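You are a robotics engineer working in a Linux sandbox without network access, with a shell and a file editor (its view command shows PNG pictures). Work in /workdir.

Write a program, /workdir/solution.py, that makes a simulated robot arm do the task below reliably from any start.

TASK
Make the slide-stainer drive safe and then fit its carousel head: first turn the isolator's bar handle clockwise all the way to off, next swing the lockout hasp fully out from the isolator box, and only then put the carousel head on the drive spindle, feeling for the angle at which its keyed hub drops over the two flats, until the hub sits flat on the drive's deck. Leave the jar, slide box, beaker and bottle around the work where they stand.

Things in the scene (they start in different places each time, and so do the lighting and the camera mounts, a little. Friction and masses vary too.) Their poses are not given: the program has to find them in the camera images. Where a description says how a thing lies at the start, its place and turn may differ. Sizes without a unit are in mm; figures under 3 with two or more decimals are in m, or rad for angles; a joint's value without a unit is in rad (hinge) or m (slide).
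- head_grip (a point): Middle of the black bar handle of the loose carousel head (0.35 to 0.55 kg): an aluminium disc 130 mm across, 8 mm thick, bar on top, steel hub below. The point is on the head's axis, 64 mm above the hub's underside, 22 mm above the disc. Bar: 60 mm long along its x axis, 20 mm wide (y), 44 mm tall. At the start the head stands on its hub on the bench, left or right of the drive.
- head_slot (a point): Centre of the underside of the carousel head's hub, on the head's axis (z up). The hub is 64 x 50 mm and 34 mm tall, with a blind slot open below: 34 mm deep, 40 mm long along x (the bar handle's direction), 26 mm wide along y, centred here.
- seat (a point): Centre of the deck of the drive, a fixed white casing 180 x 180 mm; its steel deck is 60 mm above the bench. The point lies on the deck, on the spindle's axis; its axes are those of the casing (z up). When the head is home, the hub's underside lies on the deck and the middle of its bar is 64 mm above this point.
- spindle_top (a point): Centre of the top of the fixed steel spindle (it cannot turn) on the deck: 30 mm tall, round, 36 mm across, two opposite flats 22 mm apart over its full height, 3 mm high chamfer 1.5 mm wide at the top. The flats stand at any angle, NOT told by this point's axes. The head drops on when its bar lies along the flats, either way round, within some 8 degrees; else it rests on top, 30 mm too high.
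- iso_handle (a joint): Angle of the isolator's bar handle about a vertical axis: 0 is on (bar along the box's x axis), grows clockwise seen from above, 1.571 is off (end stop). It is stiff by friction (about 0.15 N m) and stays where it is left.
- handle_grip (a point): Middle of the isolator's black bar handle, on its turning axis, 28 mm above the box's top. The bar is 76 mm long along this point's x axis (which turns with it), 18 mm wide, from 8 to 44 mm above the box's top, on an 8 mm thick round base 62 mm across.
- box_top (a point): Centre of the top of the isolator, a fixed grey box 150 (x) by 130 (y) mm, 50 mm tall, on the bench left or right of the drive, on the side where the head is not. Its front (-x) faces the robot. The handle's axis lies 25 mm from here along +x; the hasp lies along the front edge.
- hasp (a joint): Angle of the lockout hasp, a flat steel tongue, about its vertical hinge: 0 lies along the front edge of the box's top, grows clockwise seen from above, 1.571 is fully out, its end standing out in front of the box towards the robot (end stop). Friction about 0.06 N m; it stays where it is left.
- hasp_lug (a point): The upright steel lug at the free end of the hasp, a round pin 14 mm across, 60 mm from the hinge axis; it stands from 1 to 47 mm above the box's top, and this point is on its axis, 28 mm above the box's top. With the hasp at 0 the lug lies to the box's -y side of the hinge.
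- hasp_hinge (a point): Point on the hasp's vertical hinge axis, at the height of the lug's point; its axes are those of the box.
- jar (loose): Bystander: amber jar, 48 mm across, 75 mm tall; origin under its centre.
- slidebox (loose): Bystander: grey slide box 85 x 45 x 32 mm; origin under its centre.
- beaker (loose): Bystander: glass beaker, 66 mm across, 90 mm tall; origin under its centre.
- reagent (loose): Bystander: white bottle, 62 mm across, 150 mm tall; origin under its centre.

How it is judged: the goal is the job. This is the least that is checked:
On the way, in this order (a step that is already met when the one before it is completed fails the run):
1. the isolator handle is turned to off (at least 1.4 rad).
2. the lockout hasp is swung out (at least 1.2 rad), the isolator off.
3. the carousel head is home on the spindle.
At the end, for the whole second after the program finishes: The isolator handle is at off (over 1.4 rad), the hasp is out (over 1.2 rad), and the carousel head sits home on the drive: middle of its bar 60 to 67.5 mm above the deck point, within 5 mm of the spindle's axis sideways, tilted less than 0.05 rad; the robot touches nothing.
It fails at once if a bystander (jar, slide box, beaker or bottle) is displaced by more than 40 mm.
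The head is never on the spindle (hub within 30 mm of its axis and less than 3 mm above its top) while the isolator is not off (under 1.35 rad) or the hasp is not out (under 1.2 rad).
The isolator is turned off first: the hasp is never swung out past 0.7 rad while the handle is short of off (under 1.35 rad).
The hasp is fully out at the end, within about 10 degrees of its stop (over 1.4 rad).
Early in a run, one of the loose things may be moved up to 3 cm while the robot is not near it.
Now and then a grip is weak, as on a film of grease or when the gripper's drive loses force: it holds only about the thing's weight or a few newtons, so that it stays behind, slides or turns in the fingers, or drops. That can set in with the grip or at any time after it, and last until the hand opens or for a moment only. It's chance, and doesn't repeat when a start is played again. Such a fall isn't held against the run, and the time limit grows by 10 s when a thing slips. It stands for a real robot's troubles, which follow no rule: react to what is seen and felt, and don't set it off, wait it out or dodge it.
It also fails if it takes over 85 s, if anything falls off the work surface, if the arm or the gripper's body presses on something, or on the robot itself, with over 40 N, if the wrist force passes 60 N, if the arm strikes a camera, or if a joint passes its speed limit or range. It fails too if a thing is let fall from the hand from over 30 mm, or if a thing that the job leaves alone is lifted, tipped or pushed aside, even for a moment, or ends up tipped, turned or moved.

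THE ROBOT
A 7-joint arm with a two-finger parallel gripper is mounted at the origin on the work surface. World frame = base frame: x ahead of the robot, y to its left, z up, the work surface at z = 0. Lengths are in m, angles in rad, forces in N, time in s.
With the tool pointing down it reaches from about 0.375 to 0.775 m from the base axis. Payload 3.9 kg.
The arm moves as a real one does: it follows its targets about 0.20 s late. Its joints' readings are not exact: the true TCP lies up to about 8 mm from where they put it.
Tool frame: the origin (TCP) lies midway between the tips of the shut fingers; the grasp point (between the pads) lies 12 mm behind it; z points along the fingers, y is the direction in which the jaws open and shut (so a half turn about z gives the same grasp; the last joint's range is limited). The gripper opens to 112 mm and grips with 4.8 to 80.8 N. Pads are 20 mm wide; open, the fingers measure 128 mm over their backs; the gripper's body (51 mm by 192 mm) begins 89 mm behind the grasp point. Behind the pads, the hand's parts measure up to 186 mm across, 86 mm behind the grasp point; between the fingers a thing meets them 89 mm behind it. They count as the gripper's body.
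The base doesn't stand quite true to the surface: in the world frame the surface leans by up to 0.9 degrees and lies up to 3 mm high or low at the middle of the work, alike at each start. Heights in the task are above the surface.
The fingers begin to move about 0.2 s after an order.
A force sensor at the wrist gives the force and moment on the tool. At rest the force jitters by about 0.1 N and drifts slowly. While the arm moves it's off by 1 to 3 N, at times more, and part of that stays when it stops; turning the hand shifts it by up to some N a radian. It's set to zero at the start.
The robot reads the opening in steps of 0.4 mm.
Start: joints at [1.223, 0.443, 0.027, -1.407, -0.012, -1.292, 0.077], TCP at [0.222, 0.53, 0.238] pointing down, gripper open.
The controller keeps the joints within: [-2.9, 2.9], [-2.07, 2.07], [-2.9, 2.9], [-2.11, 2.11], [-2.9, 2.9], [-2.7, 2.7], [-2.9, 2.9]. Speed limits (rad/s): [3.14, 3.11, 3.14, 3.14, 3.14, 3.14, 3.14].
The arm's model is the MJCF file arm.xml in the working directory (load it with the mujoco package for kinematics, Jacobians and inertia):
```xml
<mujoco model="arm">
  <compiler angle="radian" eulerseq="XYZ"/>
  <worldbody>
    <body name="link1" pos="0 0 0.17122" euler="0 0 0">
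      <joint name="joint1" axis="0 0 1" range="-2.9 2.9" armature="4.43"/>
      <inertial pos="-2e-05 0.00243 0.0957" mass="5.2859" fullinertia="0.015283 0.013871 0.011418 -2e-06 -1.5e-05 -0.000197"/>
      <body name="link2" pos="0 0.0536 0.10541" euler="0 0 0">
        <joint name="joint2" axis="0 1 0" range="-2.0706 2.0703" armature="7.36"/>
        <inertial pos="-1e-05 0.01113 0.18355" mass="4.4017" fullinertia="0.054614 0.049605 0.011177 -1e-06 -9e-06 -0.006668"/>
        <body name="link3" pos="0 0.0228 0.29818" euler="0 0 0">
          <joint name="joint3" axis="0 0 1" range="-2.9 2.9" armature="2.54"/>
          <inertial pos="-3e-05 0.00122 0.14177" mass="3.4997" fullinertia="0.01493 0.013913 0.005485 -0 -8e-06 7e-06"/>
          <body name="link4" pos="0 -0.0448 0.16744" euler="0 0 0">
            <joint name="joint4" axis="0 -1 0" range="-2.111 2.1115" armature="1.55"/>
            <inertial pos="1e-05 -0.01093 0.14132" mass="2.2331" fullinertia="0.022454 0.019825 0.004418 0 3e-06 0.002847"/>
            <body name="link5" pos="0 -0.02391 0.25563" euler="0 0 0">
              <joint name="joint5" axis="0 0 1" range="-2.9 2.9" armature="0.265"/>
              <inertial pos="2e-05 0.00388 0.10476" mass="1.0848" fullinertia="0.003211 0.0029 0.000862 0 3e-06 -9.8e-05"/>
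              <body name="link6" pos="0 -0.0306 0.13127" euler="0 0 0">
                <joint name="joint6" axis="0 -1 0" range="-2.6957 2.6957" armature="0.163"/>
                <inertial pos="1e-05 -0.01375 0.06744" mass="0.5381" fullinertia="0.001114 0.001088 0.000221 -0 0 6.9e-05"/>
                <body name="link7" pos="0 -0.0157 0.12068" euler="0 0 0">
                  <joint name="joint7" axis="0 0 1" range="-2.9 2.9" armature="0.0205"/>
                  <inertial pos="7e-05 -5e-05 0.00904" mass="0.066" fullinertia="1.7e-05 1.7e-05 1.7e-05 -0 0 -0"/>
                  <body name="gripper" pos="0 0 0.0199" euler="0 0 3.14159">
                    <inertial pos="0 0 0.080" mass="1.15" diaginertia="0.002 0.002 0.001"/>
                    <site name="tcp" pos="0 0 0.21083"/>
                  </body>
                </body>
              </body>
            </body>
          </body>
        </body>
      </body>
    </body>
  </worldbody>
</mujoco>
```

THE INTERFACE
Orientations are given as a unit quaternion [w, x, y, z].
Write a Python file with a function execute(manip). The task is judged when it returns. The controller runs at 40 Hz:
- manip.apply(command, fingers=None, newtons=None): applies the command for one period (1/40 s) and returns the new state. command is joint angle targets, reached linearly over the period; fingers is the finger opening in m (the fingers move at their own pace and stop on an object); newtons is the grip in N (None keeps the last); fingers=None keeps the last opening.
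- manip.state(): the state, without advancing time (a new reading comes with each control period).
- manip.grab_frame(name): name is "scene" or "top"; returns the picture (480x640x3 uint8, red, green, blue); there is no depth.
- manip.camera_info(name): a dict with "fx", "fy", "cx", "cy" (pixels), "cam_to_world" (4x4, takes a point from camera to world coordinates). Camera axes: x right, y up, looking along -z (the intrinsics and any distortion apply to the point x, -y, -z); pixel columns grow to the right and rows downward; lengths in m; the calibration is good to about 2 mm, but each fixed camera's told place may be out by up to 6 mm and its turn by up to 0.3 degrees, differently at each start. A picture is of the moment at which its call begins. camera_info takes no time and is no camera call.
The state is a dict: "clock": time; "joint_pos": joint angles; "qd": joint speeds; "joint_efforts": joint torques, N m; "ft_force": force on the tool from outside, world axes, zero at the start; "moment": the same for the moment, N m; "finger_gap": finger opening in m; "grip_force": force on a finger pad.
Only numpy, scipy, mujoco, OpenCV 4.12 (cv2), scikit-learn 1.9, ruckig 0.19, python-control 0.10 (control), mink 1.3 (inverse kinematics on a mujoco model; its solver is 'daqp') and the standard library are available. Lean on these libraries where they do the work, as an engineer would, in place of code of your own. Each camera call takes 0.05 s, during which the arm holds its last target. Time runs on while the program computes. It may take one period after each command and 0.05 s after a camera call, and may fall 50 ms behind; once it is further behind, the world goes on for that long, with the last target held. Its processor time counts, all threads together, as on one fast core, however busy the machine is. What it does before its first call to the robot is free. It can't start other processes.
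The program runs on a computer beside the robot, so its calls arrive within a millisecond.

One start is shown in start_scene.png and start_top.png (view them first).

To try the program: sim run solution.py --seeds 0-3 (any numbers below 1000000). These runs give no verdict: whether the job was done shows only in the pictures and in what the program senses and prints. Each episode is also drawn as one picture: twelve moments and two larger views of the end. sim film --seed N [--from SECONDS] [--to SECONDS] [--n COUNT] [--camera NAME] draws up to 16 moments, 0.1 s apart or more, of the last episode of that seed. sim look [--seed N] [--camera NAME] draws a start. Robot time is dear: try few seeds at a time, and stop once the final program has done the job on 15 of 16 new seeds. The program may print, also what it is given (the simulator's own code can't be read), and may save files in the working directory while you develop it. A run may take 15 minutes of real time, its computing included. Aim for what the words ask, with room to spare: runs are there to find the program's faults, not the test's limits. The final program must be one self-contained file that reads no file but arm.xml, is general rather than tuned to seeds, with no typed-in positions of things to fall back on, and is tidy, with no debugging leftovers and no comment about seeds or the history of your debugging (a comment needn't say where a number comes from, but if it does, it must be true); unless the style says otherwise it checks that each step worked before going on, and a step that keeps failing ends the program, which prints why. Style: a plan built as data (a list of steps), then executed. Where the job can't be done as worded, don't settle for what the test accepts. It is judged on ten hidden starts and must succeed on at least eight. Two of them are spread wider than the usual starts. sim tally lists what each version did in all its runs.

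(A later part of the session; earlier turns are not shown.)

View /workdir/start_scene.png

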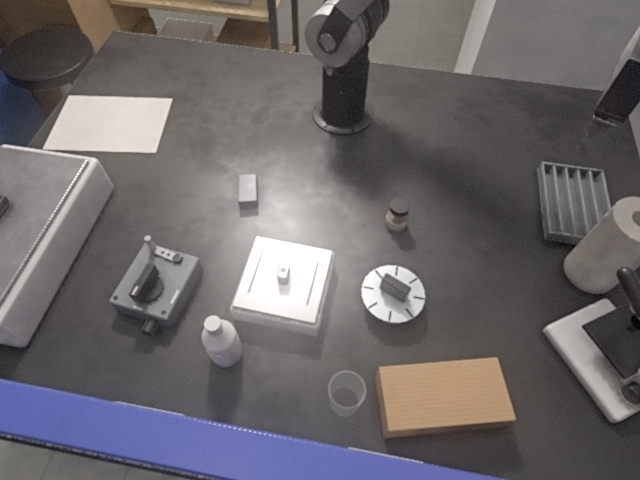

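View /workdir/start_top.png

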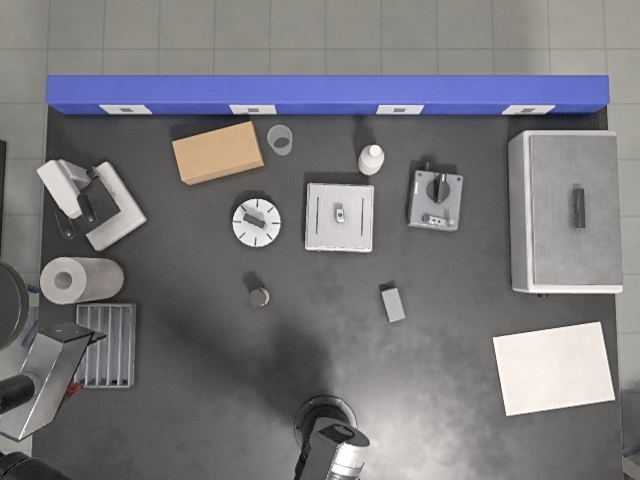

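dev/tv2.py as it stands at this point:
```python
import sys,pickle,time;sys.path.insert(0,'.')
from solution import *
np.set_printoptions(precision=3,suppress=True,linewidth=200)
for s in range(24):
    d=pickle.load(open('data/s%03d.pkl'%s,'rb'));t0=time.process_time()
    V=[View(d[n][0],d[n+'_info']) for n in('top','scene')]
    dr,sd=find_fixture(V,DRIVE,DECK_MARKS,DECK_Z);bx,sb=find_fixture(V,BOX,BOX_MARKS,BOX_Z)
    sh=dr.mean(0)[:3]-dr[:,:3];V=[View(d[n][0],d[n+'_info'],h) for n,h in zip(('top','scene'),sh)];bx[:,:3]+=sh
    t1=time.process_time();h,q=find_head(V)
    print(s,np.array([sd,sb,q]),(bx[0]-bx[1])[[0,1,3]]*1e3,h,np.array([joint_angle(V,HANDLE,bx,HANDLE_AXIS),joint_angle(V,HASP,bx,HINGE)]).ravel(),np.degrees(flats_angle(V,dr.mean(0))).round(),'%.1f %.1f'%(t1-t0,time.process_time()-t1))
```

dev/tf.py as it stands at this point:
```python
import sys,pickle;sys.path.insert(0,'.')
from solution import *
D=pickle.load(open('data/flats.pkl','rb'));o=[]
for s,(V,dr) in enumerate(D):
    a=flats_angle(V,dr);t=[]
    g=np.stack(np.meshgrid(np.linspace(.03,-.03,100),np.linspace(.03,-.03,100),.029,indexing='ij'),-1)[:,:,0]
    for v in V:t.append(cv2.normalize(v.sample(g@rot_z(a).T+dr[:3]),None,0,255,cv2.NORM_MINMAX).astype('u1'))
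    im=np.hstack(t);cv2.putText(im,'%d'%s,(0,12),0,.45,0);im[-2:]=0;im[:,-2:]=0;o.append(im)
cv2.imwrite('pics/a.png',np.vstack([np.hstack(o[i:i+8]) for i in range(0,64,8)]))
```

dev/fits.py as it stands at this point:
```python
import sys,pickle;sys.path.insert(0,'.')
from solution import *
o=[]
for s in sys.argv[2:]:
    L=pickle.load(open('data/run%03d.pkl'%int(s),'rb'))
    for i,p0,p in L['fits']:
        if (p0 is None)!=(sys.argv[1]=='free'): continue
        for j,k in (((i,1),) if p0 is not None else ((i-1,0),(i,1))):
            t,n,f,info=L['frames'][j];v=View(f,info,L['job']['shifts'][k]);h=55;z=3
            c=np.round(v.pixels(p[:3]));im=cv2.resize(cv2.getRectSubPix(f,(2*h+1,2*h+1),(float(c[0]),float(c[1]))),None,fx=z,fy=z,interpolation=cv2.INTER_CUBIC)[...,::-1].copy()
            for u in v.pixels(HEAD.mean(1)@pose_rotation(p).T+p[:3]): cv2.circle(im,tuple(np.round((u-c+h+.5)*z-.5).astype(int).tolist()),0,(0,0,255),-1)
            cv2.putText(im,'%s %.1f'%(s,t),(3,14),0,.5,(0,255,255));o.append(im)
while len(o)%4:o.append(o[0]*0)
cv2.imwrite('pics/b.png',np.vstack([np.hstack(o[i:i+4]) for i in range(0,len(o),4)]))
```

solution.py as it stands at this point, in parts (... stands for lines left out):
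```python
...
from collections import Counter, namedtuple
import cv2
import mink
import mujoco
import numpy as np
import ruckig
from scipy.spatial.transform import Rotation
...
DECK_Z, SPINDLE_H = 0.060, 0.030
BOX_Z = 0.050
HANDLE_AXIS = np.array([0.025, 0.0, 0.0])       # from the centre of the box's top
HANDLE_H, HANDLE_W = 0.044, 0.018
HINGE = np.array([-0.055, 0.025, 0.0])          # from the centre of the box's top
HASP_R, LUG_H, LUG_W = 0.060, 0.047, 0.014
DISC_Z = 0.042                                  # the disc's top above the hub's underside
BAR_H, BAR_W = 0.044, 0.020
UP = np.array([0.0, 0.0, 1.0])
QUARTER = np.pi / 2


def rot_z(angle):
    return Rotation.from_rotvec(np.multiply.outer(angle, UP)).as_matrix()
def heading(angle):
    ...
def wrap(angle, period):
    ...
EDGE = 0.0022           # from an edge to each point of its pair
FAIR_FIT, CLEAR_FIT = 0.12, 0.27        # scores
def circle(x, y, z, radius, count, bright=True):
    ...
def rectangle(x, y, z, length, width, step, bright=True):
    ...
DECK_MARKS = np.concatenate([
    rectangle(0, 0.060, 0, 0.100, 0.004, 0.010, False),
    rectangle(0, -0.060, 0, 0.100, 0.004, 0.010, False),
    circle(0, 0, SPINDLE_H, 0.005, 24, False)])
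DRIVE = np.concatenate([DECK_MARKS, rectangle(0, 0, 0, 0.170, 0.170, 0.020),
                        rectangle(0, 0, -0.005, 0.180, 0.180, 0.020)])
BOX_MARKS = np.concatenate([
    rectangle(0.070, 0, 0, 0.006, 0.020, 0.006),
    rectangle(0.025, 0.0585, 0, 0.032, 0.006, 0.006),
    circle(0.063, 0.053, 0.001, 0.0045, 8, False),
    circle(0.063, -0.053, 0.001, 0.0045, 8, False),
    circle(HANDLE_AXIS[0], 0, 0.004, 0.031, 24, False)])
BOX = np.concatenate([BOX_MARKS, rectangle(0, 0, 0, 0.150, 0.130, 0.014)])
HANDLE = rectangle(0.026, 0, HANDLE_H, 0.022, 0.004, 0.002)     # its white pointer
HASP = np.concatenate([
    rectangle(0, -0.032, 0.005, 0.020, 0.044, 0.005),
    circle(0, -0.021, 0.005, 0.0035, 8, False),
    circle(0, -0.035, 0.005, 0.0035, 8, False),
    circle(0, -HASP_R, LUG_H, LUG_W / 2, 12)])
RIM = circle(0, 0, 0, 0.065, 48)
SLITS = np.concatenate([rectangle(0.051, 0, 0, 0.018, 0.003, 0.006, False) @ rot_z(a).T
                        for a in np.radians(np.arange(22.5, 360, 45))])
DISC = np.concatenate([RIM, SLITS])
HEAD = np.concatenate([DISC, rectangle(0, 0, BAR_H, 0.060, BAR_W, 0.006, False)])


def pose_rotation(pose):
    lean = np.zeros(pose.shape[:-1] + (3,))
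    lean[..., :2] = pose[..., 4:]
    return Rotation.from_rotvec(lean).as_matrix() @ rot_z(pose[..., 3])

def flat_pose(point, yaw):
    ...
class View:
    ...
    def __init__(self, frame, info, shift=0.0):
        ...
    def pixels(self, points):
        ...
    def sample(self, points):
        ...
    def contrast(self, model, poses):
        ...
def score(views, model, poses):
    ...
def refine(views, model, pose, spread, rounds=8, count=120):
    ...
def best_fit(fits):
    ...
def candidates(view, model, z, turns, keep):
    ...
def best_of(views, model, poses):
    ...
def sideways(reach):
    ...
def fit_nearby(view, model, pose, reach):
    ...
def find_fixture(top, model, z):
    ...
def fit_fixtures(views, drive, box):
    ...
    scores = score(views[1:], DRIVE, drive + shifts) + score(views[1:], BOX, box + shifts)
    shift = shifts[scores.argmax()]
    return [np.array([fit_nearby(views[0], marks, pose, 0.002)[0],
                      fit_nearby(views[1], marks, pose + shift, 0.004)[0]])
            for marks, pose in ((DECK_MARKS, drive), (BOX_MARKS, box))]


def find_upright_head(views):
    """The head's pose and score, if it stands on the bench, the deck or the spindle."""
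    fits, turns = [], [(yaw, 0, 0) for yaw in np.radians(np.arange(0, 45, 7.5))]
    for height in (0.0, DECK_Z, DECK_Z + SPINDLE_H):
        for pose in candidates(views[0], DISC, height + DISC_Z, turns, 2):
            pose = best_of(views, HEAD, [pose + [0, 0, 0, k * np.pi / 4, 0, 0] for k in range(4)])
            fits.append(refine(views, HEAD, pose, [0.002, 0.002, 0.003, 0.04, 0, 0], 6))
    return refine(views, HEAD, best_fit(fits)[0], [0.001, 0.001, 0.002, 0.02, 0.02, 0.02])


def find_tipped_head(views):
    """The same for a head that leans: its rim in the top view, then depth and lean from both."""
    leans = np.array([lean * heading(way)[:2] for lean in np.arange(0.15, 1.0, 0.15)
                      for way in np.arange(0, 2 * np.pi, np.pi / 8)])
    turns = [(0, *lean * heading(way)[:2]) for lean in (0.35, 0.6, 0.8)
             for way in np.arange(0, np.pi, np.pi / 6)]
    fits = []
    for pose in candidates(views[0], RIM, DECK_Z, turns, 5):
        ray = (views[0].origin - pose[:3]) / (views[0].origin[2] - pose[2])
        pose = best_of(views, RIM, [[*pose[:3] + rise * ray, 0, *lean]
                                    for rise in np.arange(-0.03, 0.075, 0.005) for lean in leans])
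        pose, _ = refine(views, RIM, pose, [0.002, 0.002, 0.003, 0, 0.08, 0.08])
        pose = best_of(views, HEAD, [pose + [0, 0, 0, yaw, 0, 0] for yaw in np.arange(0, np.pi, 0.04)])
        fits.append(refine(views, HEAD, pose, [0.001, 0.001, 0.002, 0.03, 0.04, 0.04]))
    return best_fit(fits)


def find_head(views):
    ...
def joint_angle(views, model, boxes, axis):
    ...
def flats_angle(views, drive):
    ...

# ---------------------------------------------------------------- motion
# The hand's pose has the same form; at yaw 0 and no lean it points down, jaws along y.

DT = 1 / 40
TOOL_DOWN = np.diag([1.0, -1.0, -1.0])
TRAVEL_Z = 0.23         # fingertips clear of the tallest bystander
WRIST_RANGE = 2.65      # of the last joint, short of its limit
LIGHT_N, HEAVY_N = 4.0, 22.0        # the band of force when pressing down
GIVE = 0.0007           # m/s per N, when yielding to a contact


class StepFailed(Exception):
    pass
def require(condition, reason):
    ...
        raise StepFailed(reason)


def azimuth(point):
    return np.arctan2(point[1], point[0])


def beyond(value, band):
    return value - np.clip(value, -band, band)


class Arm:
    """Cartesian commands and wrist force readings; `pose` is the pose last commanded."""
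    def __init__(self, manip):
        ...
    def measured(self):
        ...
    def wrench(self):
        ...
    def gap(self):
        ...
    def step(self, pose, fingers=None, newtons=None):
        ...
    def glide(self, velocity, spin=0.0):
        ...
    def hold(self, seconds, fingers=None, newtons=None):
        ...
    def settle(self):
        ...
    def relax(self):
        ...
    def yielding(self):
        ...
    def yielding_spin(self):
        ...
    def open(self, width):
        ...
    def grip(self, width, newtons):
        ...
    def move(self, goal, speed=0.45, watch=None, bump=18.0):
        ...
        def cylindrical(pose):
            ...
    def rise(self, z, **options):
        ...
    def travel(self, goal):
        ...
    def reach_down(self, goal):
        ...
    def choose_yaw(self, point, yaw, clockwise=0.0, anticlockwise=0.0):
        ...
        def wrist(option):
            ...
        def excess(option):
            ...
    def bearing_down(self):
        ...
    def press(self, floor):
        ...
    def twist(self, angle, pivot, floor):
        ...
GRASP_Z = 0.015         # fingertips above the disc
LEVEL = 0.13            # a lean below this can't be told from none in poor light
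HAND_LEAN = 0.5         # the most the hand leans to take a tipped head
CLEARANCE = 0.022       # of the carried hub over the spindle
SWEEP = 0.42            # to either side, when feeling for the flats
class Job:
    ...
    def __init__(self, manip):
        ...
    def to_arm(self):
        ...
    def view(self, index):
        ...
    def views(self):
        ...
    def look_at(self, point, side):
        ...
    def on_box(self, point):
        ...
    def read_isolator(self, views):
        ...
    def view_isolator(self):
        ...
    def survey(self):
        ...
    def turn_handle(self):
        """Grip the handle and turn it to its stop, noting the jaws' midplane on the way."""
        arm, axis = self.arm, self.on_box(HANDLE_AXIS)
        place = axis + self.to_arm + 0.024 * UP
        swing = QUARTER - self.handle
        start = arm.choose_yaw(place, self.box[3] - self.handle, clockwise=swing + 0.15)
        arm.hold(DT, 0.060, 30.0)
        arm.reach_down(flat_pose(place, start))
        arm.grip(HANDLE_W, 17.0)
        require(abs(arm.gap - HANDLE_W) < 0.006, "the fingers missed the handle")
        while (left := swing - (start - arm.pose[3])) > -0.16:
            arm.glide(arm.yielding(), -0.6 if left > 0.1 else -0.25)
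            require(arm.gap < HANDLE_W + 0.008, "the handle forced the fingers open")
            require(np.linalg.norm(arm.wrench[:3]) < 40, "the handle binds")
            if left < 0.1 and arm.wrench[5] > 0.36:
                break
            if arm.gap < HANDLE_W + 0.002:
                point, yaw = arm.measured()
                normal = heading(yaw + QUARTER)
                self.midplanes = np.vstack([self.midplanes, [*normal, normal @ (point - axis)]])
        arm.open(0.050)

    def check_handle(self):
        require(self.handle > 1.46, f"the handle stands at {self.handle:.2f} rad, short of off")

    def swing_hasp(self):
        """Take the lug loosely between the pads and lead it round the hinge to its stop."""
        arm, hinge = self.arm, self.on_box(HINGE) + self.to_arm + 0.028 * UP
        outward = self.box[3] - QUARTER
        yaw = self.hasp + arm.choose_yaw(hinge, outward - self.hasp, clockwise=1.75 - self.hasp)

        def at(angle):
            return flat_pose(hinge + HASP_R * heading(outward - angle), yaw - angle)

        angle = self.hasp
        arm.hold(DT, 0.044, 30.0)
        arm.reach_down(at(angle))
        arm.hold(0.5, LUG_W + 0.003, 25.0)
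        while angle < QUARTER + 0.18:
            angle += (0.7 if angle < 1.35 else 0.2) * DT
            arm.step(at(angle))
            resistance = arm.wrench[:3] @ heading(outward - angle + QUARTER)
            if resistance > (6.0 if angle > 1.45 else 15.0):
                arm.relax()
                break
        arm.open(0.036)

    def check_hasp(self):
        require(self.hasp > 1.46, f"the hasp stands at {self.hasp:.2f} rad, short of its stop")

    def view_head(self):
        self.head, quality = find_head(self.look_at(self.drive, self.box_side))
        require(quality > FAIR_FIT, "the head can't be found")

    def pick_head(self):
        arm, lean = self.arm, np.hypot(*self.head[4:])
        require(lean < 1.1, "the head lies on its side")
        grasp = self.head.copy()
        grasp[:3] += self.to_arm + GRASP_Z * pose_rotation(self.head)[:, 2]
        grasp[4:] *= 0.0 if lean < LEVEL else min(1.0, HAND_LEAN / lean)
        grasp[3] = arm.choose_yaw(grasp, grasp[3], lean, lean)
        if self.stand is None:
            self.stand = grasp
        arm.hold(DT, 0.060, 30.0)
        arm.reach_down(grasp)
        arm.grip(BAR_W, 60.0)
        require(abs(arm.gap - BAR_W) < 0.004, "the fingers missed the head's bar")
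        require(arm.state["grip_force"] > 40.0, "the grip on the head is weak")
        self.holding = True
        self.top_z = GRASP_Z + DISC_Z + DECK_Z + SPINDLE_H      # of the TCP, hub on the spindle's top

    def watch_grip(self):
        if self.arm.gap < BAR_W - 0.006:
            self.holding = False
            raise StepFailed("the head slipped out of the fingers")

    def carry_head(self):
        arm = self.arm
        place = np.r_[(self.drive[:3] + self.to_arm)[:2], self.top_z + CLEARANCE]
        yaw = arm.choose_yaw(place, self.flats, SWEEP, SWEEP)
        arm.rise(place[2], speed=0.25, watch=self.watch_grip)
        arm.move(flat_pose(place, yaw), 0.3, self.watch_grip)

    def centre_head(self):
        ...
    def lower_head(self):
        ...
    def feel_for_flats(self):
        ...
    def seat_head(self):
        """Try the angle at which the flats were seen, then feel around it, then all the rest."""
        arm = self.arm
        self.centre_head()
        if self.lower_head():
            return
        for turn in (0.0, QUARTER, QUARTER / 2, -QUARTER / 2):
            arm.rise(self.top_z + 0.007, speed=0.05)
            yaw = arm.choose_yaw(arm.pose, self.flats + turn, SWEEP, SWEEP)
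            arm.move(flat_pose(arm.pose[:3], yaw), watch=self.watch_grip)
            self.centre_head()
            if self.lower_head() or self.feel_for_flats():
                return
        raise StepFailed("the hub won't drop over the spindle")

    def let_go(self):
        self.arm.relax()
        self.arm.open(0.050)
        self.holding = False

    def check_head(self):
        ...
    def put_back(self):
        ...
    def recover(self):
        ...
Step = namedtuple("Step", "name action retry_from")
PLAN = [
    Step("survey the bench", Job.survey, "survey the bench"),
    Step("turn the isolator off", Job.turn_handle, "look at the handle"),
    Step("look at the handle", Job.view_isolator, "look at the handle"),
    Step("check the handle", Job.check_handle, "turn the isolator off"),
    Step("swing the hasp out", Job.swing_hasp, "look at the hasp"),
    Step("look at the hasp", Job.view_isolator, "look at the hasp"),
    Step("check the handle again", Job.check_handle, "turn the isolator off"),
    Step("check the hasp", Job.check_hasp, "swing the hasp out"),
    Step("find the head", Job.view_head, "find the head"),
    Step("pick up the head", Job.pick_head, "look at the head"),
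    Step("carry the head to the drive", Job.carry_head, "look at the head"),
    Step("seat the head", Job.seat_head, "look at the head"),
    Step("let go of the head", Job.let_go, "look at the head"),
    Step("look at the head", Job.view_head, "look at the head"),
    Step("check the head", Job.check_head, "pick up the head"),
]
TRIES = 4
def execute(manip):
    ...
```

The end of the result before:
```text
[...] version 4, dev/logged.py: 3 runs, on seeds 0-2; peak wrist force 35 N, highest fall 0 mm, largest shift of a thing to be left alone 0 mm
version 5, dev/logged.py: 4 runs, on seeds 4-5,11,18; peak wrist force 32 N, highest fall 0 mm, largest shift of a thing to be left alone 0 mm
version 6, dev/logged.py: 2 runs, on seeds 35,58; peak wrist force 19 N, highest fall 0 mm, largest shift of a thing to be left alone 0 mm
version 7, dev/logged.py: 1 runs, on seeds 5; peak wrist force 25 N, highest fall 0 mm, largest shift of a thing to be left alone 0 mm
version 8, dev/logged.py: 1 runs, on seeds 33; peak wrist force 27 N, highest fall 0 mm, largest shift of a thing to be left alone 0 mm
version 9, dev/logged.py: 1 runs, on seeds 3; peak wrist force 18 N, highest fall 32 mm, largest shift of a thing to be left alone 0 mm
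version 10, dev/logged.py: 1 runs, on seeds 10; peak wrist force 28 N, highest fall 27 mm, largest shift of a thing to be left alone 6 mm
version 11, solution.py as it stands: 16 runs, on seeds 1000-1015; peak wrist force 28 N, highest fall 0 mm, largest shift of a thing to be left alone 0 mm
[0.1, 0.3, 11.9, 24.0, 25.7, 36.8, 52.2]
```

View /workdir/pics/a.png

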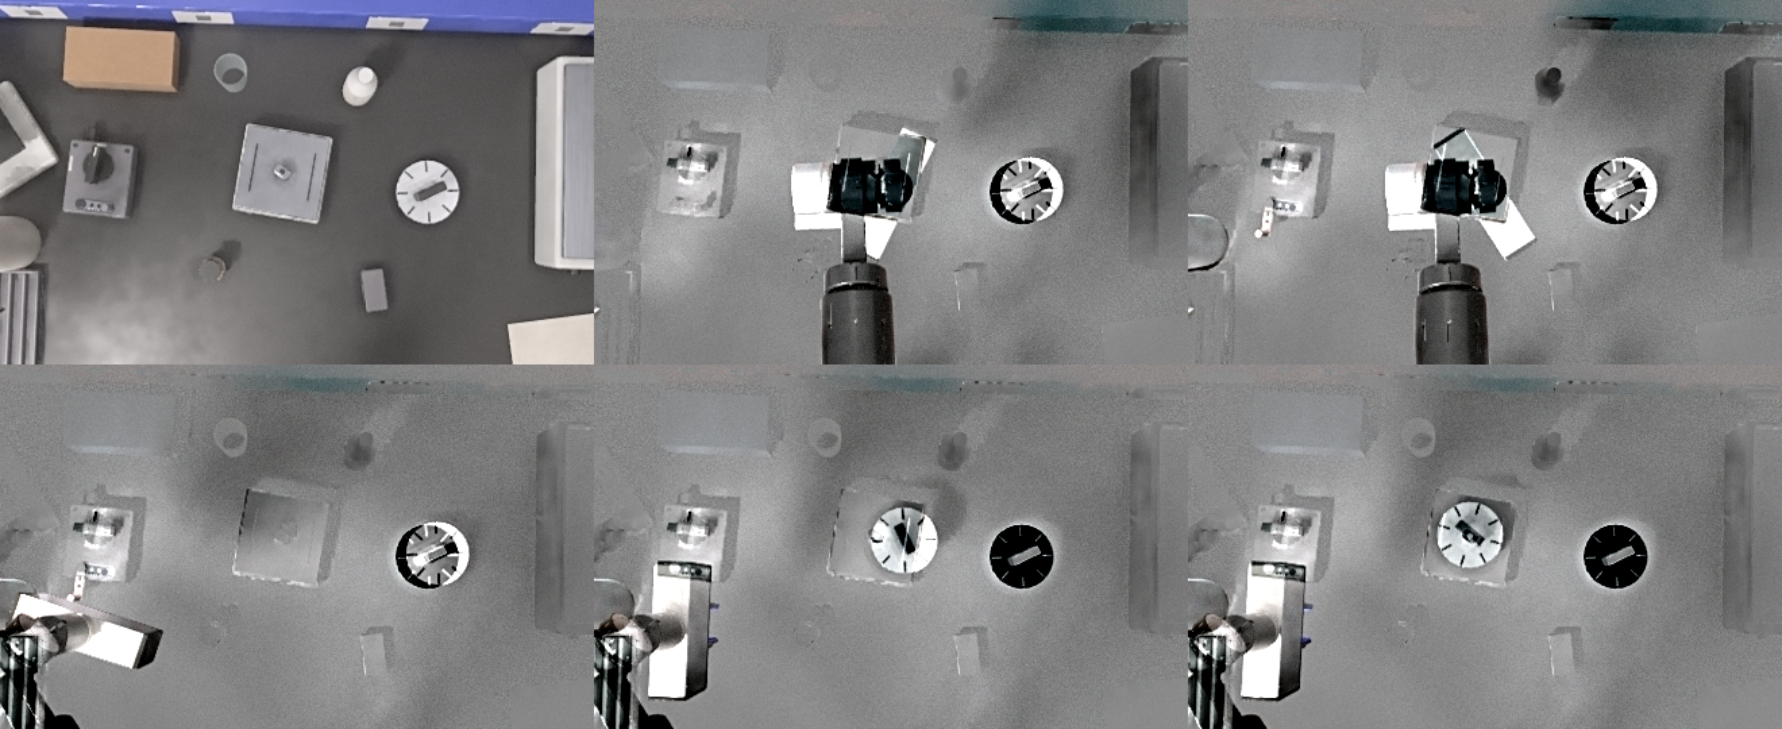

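```bash
cd /workdir; python - <<'E'
import pickle,cv2,numpy as np
from solution import *
o=[];p=[]
for s in (10,22,5,39,30,32,0,27):
    d=pickle.load(open('data/s%03d.pkl'%s,'rb'))
    im=cv2.resize(d['top'][0][130:350,10:230,::-1],None,fx=2,fy=2,interpolation=cv2.INTER_CUBIC);cv2.putText(im,str(s),(3,14),0,.5,(0,255,255));o.append(im)
    p.append(cv2.resize(d['scene'][0][150:370,420:640,::-1],None,fx=2,fy=2,interpolation=cv2.INTER_CUBIC))
cv2.imwrite('pics/a.png',np.vstack([np.hstack(x) for x in(o[:4],p[:4],o[4:],p[4:])]))
E
sim film --seed 10 --from 19 --to 23 --n 8 --camera scene
```

View /workdir/pics/a.png

```text
picture: /workdir/pics/part_0_10.png
```

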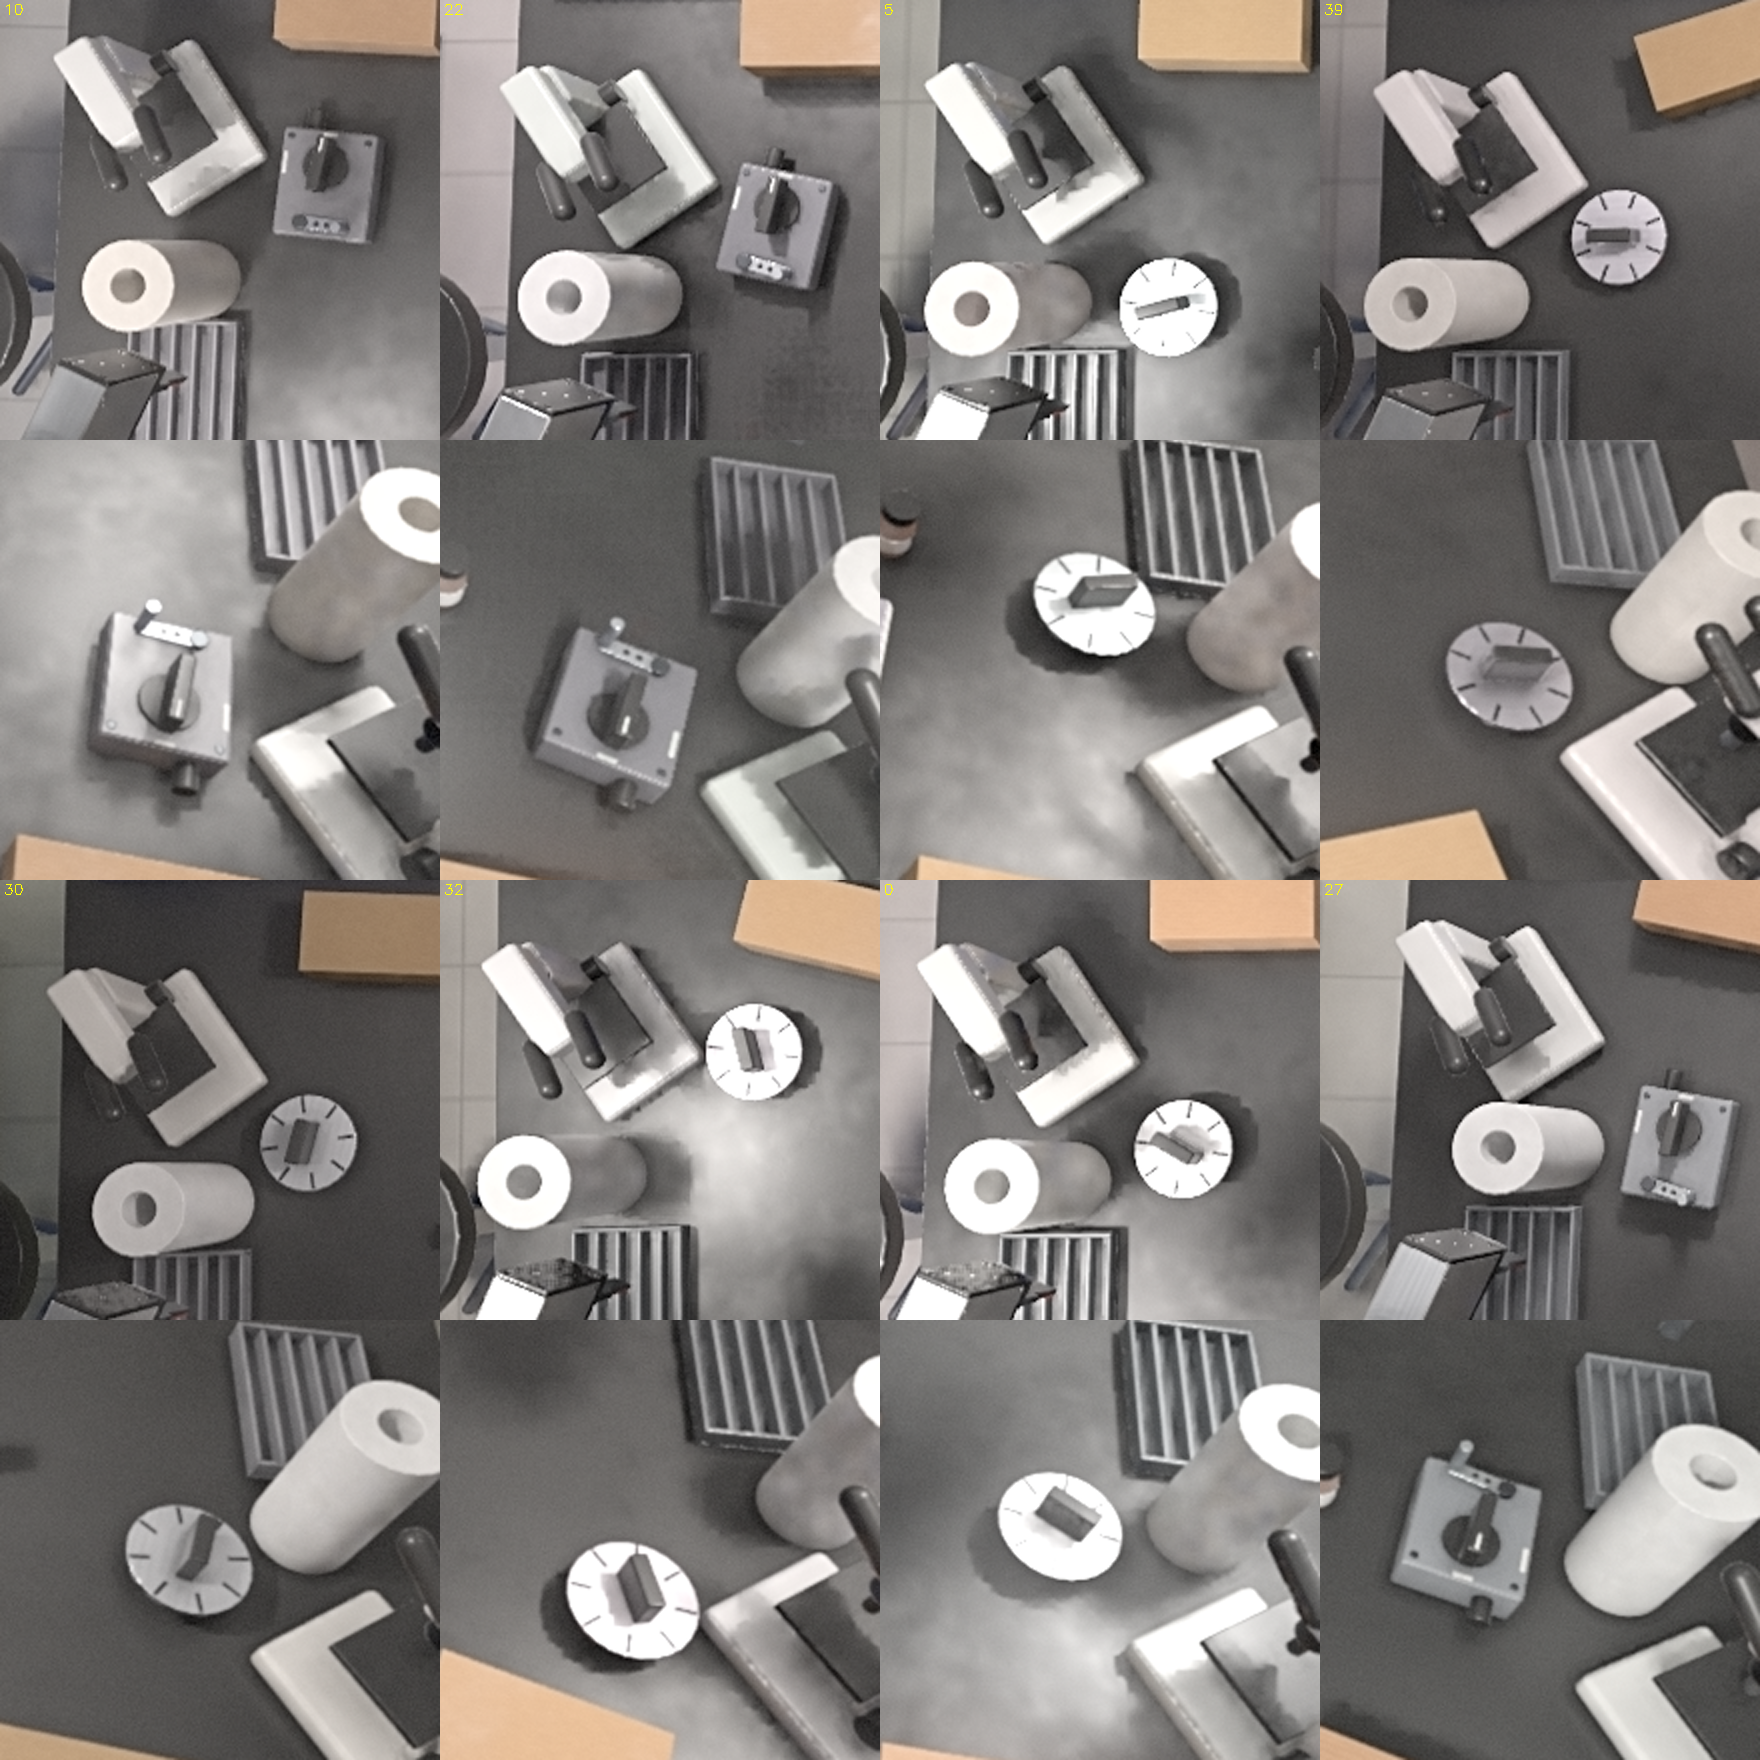

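```bash
cd /workdir; cat > dev/roll.py <<'E'
import sys,pickle;sys.path.insert(0,'.')
from solution import *
np.set_printoptions(precision=3,suppress=True,linewidth=200)
D=pickle.load(open('data/flats.pkl','rb'));R=[]
M=lambda r:np.concatenate([circle(0,0,0,r,32),circle(0,0,0,.02,16,False)])
for s,(V,dr) in enumerate(D):
    p=candidates(V[0],M(.055),.23,[(0,0,0)],1)[0]
    z=np.arange(.18,.30,.003);ray=(V[0].origin-p[:3])/(V[0].origin[2]-p[2])
    q=best_of(V,M(.055),[[*p[:3]+(h-.23)*ray,0,0,0] for h in z]);q,sc=refine(V,M(.055),q,[.002,.002,.003,0,0,0])
    rs=np.arange(.045,.065,.001);r=rs[np.argmax([score(V[:1],M(r),q[None])[0] for r in rs])]
    h=find_upright_head(V)[0];b=find_fixture(V[0],BOX,BOX_Z)[0]
    R.append([*q[:3],r,sc,*h[[0,1,3]],*b[[0,1,3]]])
R=np.array(R);np.save('data/roll.npy',R);print(R.min(0),np.median(R,0),R.max(0),sep='\n')
def clr(p,yaw,c,r):
    d=(c-p)@rot_z(yaw)[:2,:2];return np.hypot(*np.maximum(abs(d)-[.0255,.096],0))-r
for s,x in enumerate(R):
    c=x[:2];b=x[8:10];B=rot_z(x[10])[:2,:2]
    out=[clr(x[5:7],x[7],c,.055),clr(x[5:7],x[7]+QUARTER,c,.055),min(clr(b+B@HANDLE_AXIS[:2],x[10]-a,c,.055) for a in np.arange(0,1.7,.1)),min(clr(b+B@HINGE[:2]+.06*heading(x[10]-QUARTER-a)[:2],x[10]-QUARTER-a,c,.055) for a in np.arange(0,1.7,.1))]
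    if min(out)<.05:print(s,x,np.round(np.array(out)*1e3))
E
python dev/roll.py
python - <<'E'
import pickle,cv2,numpy as np
from solution import *
D=pickle.load(open('data/flats.pkl','rb'))
def tri(V,a,b):
    A=[];y=[]
    for v,u in zip(V,(a,b)):
        d=np.linalg.solve(v.matrix,[*u,1]);d/=np.linalg.norm(d);P=np.eye(3)-np.outer(d,d);A.append(P);y.append(P@v.origin)
    p=np.linalg.lstsq(np.vstack(A),np.hstack(y),rcond=None)[0];return p.round(3),np.abs(np.vstack(A)@p-np.hstack(y)).max().round(4)
print('eyepiece',tri(D[10][0],(10+157/2,130+155/2),(420+412/2,150+(637-440)/2)))
d=pickle.load(open('data/s010.pkl','rb'));cv2.imwrite('pics/a.png',np.hstack([d['top'][0],d['scene'][0]])[...,::-1])
E
```

View /workdir/pics/part_0_10.png

View /workdir/pics/a.png

```text
[ 0.38  -0.346  0.192  0.053  0.2    0.388 -0.421 -0.009  0.413 -0.413 -0.259]
[ 0.424  0.331  0.23   0.055  0.255  0.51  -0.217  1.382  0.524  0.228  0.009]
[0.629 0.645 0.272 0.056 0.413 0.67  0.451 3.077 0.635 0.409 0.242]
0 [ 0.397  0.594  0.201  0.055  0.329  0.443  0.427  1.027  0.503 -0.256 -0.259] [ 43.  48. 713. 640.]
2 [ 0.425  0.191  0.248  0.055  0.224  0.429  0.221  1.581  0.601 -0.329 -0.182] [-50. -55. 412. 324.]
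5 [ 0.393  0.624  0.202  0.055  0.301  0.388  0.451  1.828  0.508 -0.186 -0.145] [ 85.  18. 671. 613.]
6 [ 0.482  0.301  0.246  0.055  0.222  0.491  0.362  0.606  0.583 -0.39   0.17 ] [-38. -35. 544. 531.]
8 [ 0.49   0.222  0.251  0.055  0.225  0.501  0.263  2.517  0.52  -0.324 -0.127] [-55. -41. 398. 361.]
10 [ 0.387  0.589  0.2    0.055  0.373  0.515 -0.27   2.04   0.525  0.406 -0.08 ] [763. 715. 110.  -5.]
11 [ 0.457 -0.18   0.24   0.055  0.255  0.467 -0.216  0.726  0.58   0.364  0.02 ] [-55. -47. 410. 388.]
12 [ 0.503 -0.261  0.239  0.055  0.25   0.519 -0.316  2.436  0.523  0.276  0.027] [-33. -49. 385. 378.]
14 [ 0.629 -0.179  0.25   0.055  0.209  0.67  -0.217  2.91   0.426  0.263 -0.21 ] [-32. -52. 324. 356.]
16 [ 0.41  -0.16   0.235  0.055  0.239  0.409 -0.19   3.04   0.469  0.374  0.105] [-55. -51. 389. 370.]
18 [ 0.458 -0.329  0.272  0.053  0.221  0.467 -0.405  2.315  0.6    0.261  0.118] [-18. -36. 462. 431.]
19 [ 0.444 -0.209  0.253  0.054  0.221  0.448 -0.255 -0.009  0.523  0.349 -0.022] [-55. -35. 413. 402.]
20 [ 0.495  0.173  0.255  0.055  0.226  0.509  0.203  2.328  0.483 -0.332 -0.118] [-55. -50. 354. 328.]
22 [ 0.405  0.605  0.201  0.056  0.309  0.531 -0.396  1.967  0.499  0.409 -0.224] [907. 854.  99.  -8.]
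25 [ 0.426  0.261  0.243  0.055  0.219  0.43   0.314  0.991  0.565 -0.363  0.201] [-34. -55. 486. 468.]
26 [ 0.586 -0.258  0.251  0.054  0.22   0.617 -0.319  2.812  0.571  0.305 -0.08 ] [-32. -34. 407. 413.]
27 [ 0.415  0.551  0.199  0.056  0.349  0.603 -0.371  0.378  0.422  0.38  -0.149] [787. 849.  23.  16.]
28 [ 0.456 -0.244  0.247  0.055  0.231  0.461 -0.294  2.411  0.564  0.351  0.171] [-44. -46. 459. 428.]
30 [ 0.463  0.36   0.235  0.055  0.205  0.472  0.432  2.873  0.557 -0.402  0.068] [-55.  -9. 616. 592.]
31 [ 0.476 -0.301  0.255  0.054  0.216  0.492 -0.371  0.267  0.608  0.195  0.242] [-55.  -9. 372. 329.]
33 [ 0.421 -0.222  0.245  0.055  0.233  0.419 -0.269  0.645  0.439  0.298 -0.221] [-51. -44. 362. 374.]
34 [ 0.549  0.228  0.238  0.055  0.234  0.576  0.266  1.678  0.575 -0.398  0.079] [-45. -50. 471. 460.]
35 [ 0.586  0.208  0.254  0.055  0.2    0.62   0.25   1.017  0.516 -0.394 -0.172] [-26. -55. 453. 430.]
36 [ 0.519 -0.194  0.241  0.055  0.223  0.537 -0.239  1.43   0.493  0.298 -0.037] [-39. -55. 337. 342.]
38 [ 0.472 -0.346  0.226  0.056  0.213  0.484 -0.413  1.333  0.459  0.248 -0.207] [-19. -53. 435. 449.]
39 [ 0.479  0.374  0.247  0.055  0.231  0.491  0.444  1.607  0.472 -0.285  0.077] [-11. -55. 503. 499.]
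40 [ 0.548  0.217  0.223  0.056  0.214  0.571  0.253  2.803  0.541 -0.37  -0.201] [-55. -39. 438. 399.]
44 [ 0.583  0.262  0.238  0.056  0.232  0.613  0.309  0.544  0.537 -0.311 -0.052] [-31. -55. 420. 409.]
47 [ 0.512 -0.33   0.238  0.055  0.229  0.529 -0.397  2.464  0.54   0.357  0.151] [-25. -39. 539. 521.]
48 [ 0.517  0.269  0.244  0.055  0.234  0.538  0.321  0.763  0.51  -0.22  -0.223] [-30. -55. 341. 302.]
49 [ 0.538 -0.3    0.241  0.055  0.21   0.563 -0.36   0.349  0.571  0.273  0.061] [-55. -15. 423. 411.]
50 [ 0.438  0.162  0.238  0.055  0.267  0.441  0.194  1.705  0.455 -0.333  0.002] [-49. -55. 342. 325.]
52 [ 0.503 -0.309  0.254  0.055  0.259  0.517 -0.38   1.925  0.52   0.295 -0.012] [ -9. -55. 451. 447.]
53 [ 0.512 -0.274  0.245  0.055  0.254  0.529 -0.333  0.123  0.578  0.267  0.131] [-55. -19. 398. 375.]
54 [ 0.448 -0.209  0.255  0.055  0.211  0.451 -0.258  0.543  0.509  0.269  0.113] [-55. -37. 334. 313.]
58 [ 0.432  0.211  0.24   0.055  0.22   0.438  0.255  0.08   0.525 -0.364 -0.119] [-55. -38. 436. 383.]
60 [ 0.454 -0.336  0.235  0.056  0.249  0.457 -0.397  0.291  0.494  0.378 -0.23 ] [-55. -21. 557. 568.]
61 [ 0.546 -0.205  0.236  0.055  0.225  0.573 -0.247  0.93   0.544  0.298  0.049] [-55. -35. 351. 345.]
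62 [ 0.582 -0.294  0.257  0.054  0.208  0.615 -0.362  1.606  0.555  0.261 -0.239] [-12. -50. 395. 413.]
eyepiece (array([0.541, 0.546, 0.227]), np.float64(0.001))
```

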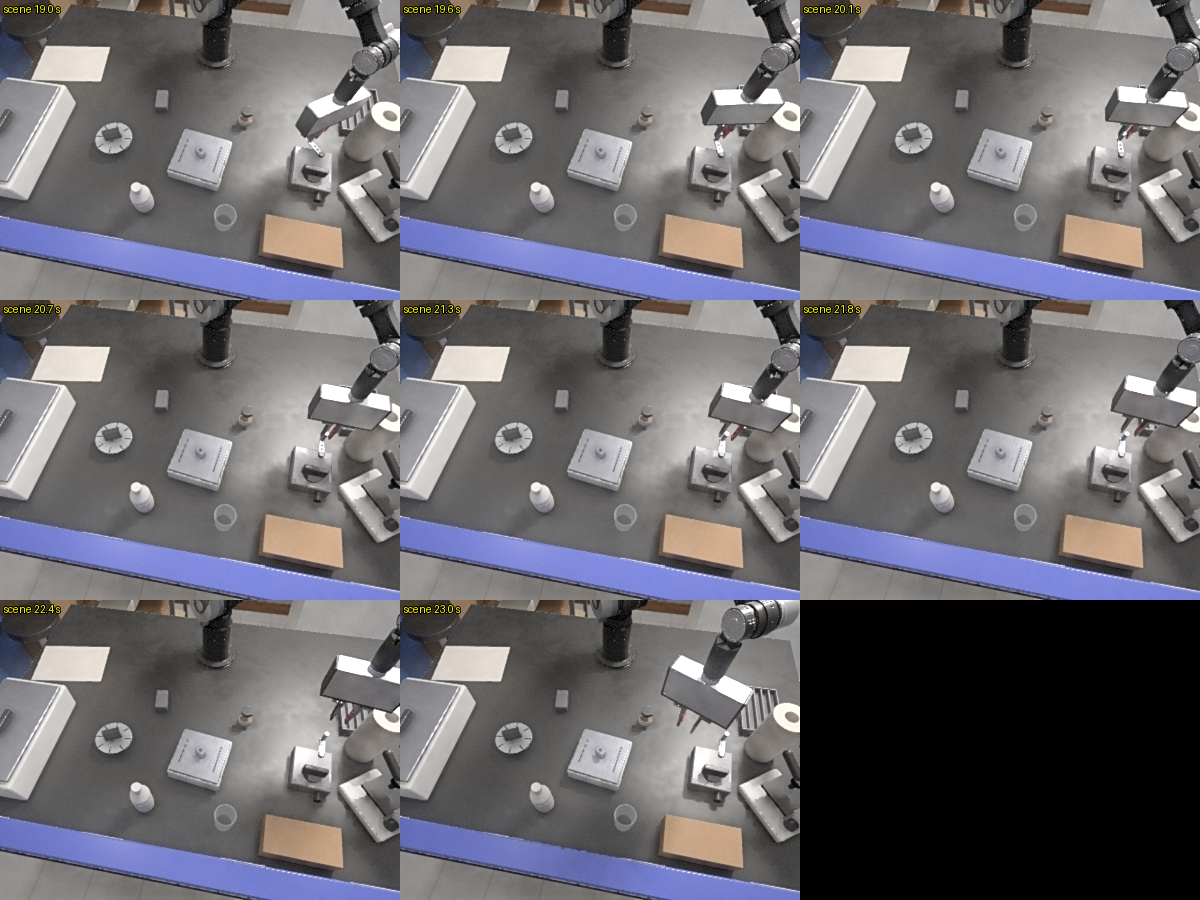

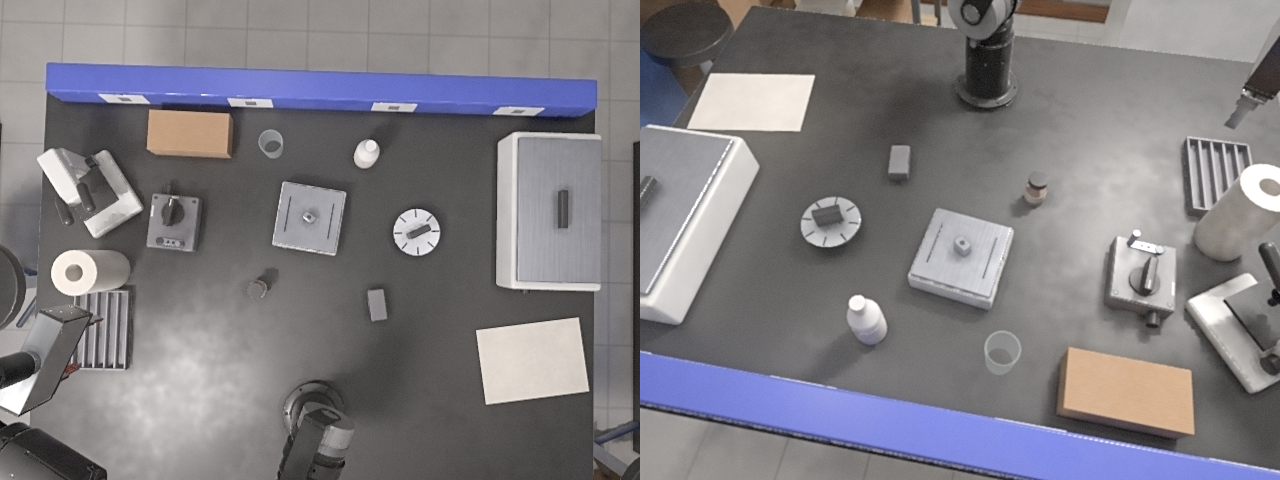

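```bash
cd /workdir; python - <<'E'
s=open('solution.py').read()
def rep(a,b):
    global s
    assert s.count(a)==1,a
    s=s.replace(a,b)
def between(a,b,new):
    global s
    i=s.index(a);j=s.index(b,i);s=s[:i]+new+s[j:]
rep("BAR_H, BAR_W = 0.044, 0.020","BAR_L, BAR_W, BAR_H = 0.060, 0.020, 0.044")
rep("HEAD = np.concatenate([DISC, rectangle(0, 0, BAR_H, 0.060, BAR_W, 0.006, False)])\n",
'''HEAD = np.concatenate([DISC, rectangle(0, 0, BAR_H, BAR_L, BAR_W, 0.006, False)])
BAR = np.array([[[y, x, z], [x, y, z]] for x in (-0.026, -0.02, 0.02, 0.026)      # beside it, inside it
                for y in (-0.005, 0.005) for z in (0.004, 0.015, 0.026, 0.037)])
''')
rep('''def find_upright_head(views):''','''def along_bar(views, pose):
    """The slits repeat every eighth of a turn; the dark bulk of the bar tells which one holds."""
    return best_of(views, BAR, [pose + [0, 0, 0, k * np.pi / 4, 0, 0] for k in range(4)])


def find_upright_head(views):''')
rep('''            pose = best_of(views, HEAD, [pose + [0, 0, 0, k * np.pi / 4, 0, 0] for k in range(4)])
            fits.append(refine(views, HEAD, pose, [0.002''','''            fits.append(refine(views, HEAD, along_bar(views, pose), [0.002''')
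rep('''        pose = best_of(views, HEAD, [pose + [0, 0, 0, yaw, 0, 0] for yaw in np.arange(0, np.pi, 0.04)])
        fits.append(refine(views, HEAD, pose, [0.001''','''        pose = best_of(views, DISC, [pose + [0, 0, 0, yaw, 0, 0] for yaw in np.arange(0, 0.8, 0.03)])
        fits.append(refine(views, HEAD, along_bar(views, pose), [0.001''')
between("    def swing_hasp","    def check_hasp",'''    def swing_hasp(self):
        """Push the lug round the hinge to its stop with the nearly shut fingers. The hand keeps
        its yaw, so that its wide body never swings out towards the side of the bench."""
        arm, hinge = self.arm, self.on_box(HINGE) + self.to_arm + 0.028 * UP
        outward = self.box[3] - QUARTER
        yaw = arm.choose_yaw(hinge, outward)

        def backward(angle):
            return heading(outward - angle + QUARTER)

        def behind_lug(angle):
            lug = hinge + HASP_R * heading(outward - angle)
            return flat_pose(lug + (LUG_W / 2 + 0.011) * backward(angle), yaw)

        angle = self.hasp - 0.25
        arm.hold(DT, 0.006, 30.0)
        arm.reach_down(behind_lug(angle))
        while angle < QUARTER + 0.2:
            angle += (0.7 if angle < 1.35 else 0.2) * DT
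            arm.step(behind_lug(angle))
            if arm.wrench[:3] @ backward(angle) > (6.0 if angle > 1.4 else 15.0):
                break
        arm.move(behind_lug(angle - 0.2))

''')
rep('''        grasp[3] = arm.choose_yaw(grasp, grasp[3], lean, lean)
''','''        end_on = SIDE_LIMIT < side_reach(grasp, grasp[3]) > side_reach(grasp, grasp[3] + QUARTER)
        self.skew, self.width = (QUARTER, BAR_L) if end_on else (0.0, BAR_W)
        grasp[3] = arm.choose_yaw(grasp, grasp[3] + self.skew, lean, lean)
''')
rep('''        end_on = SIDE_LIMIT < side_reach(grasp, grasp[3]) > side_reach(grasp, grasp[3] + QUARTER)
''','''        end_on = side_reach(grasp, grasp[3]) > max(SIDE_LIMIT, side_reach(grasp, grasp[3] + QUARTER))
''')
rep('''    def pick_head(self):
''','''    def pick_head(self):
        """Grip the bar by its sides, or by its ends where that keeps the hand further in."""
''')
rep('''        arm.hold(DT, 0.060, 30.0)
        arm.reach_down(grasp)
        arm.grip(BAR_W, 60.0)
        require(abs(arm.gap - BAR_W) < 0.004''','''        arm.hold(DT, self.width + 0.040, 30.0)
        arm.reach_down(grasp)
        arm.grip(self.width, 60.0)
        require(abs(arm.gap - self.width) < 0.004''')
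rep('''            raise StepFailed("the head slipped out of the fingers")
''','''            raise StepFailed("the head slipped out of the fingers")
        require(abs(self.arm.gap - self.width) < 0.006, "the head has turned in the fingers")
''')
rep("arm.choose_yaw(place, self.flats, SWEEP","arm.choose_yaw(place, self.flats + self.skew, SWEEP")
rep("self.flats + turn,","self.flats + self.skew + turn,")
rep('''        self.arm.open(0.050)
        self.holding''','''        self.arm.open(min(self.arm.gap + 0.030, 0.110))
        self.holding''')
rep('''def beyond(''','''def side_reach(point, yaw):
    """How far the gripper's body reaches from the bench's centre line."""
    return abs(point[1]) + 0.096 * abs(np.cos(yaw)) + 0.026 * abs(np.sin(yaw))


def beyond(''')
rep("WRIST_RANGE = 2.65 ","SIDE_LIMIT = 0.48       # for the gripper's body, given a choice: tall equipment lines the sides\nWRIST_RANGE = 2.65 ")
open('solution.py','w').write(s)
E
cat > dev/tb.py <<'E'
import sys,pickle;sys.path.insert(0,'.')
from solution import *
np.set_printoptions(precision=2,suppress=True,linewidth=200)
D=[V for V,_ in pickle.load(open('data/flats.pkl','rb'))]
for s in (3,10,35,58):
    L=pickle.load(open('data/run%03d.pkl'%s,'rb'))
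    i=[i for i,p0,p in L['fits'] if p0 is None][1];D.append([View(L['frames'][i-1+k][2],L['frames'][i-1+k][3],L['job']['shifts'][k]) for k in(0,1)])
o=[];m=[]
for s,V in enumerate(D):
    h,q=find_head(V);sc=score(V,BAR,np.array([h+[0,0,0,k*np.pi/4,0,0] for k in range(4)]));m.append([sc[0]-sc[1:].max(),q])
    g=np.stack(np.meshgrid(np.linspace(.075,-.075,90),np.linspace(.075,-.075,90),.0,indexing='ij'),-1)[:,:,0]
    im=np.hstack([v.sample(g@pose_rotation(h).T+h[:3]).astype('u1') for v in V]);cv2.putText(im,'%d'%s,(0,12),0,.45,255);o.append(im)
m=np.array(m);print(np.sort(m,0)[:8].T,np.argsort(m,0)[:8].T)
while len(o)%8:o.append(o[0]*0)
cv2.imwrite('pics/a.png',np.vstack([np.hstack(o[i:i+8]) for i in range(0,len(o),8)]))
E
python dev/tb.py
```

View /workdir/pics/a.png

```text
[[0.08 0.18 0.23 0.24 0.25 0.25 0.25 0.26]
 [0.19 0.2  0.26 0.29 0.29 0.29 0.3  0.31]] [[64 18 48 12 42  7 24 49]
 [64 66 67  0 37  5 55 15]]
```

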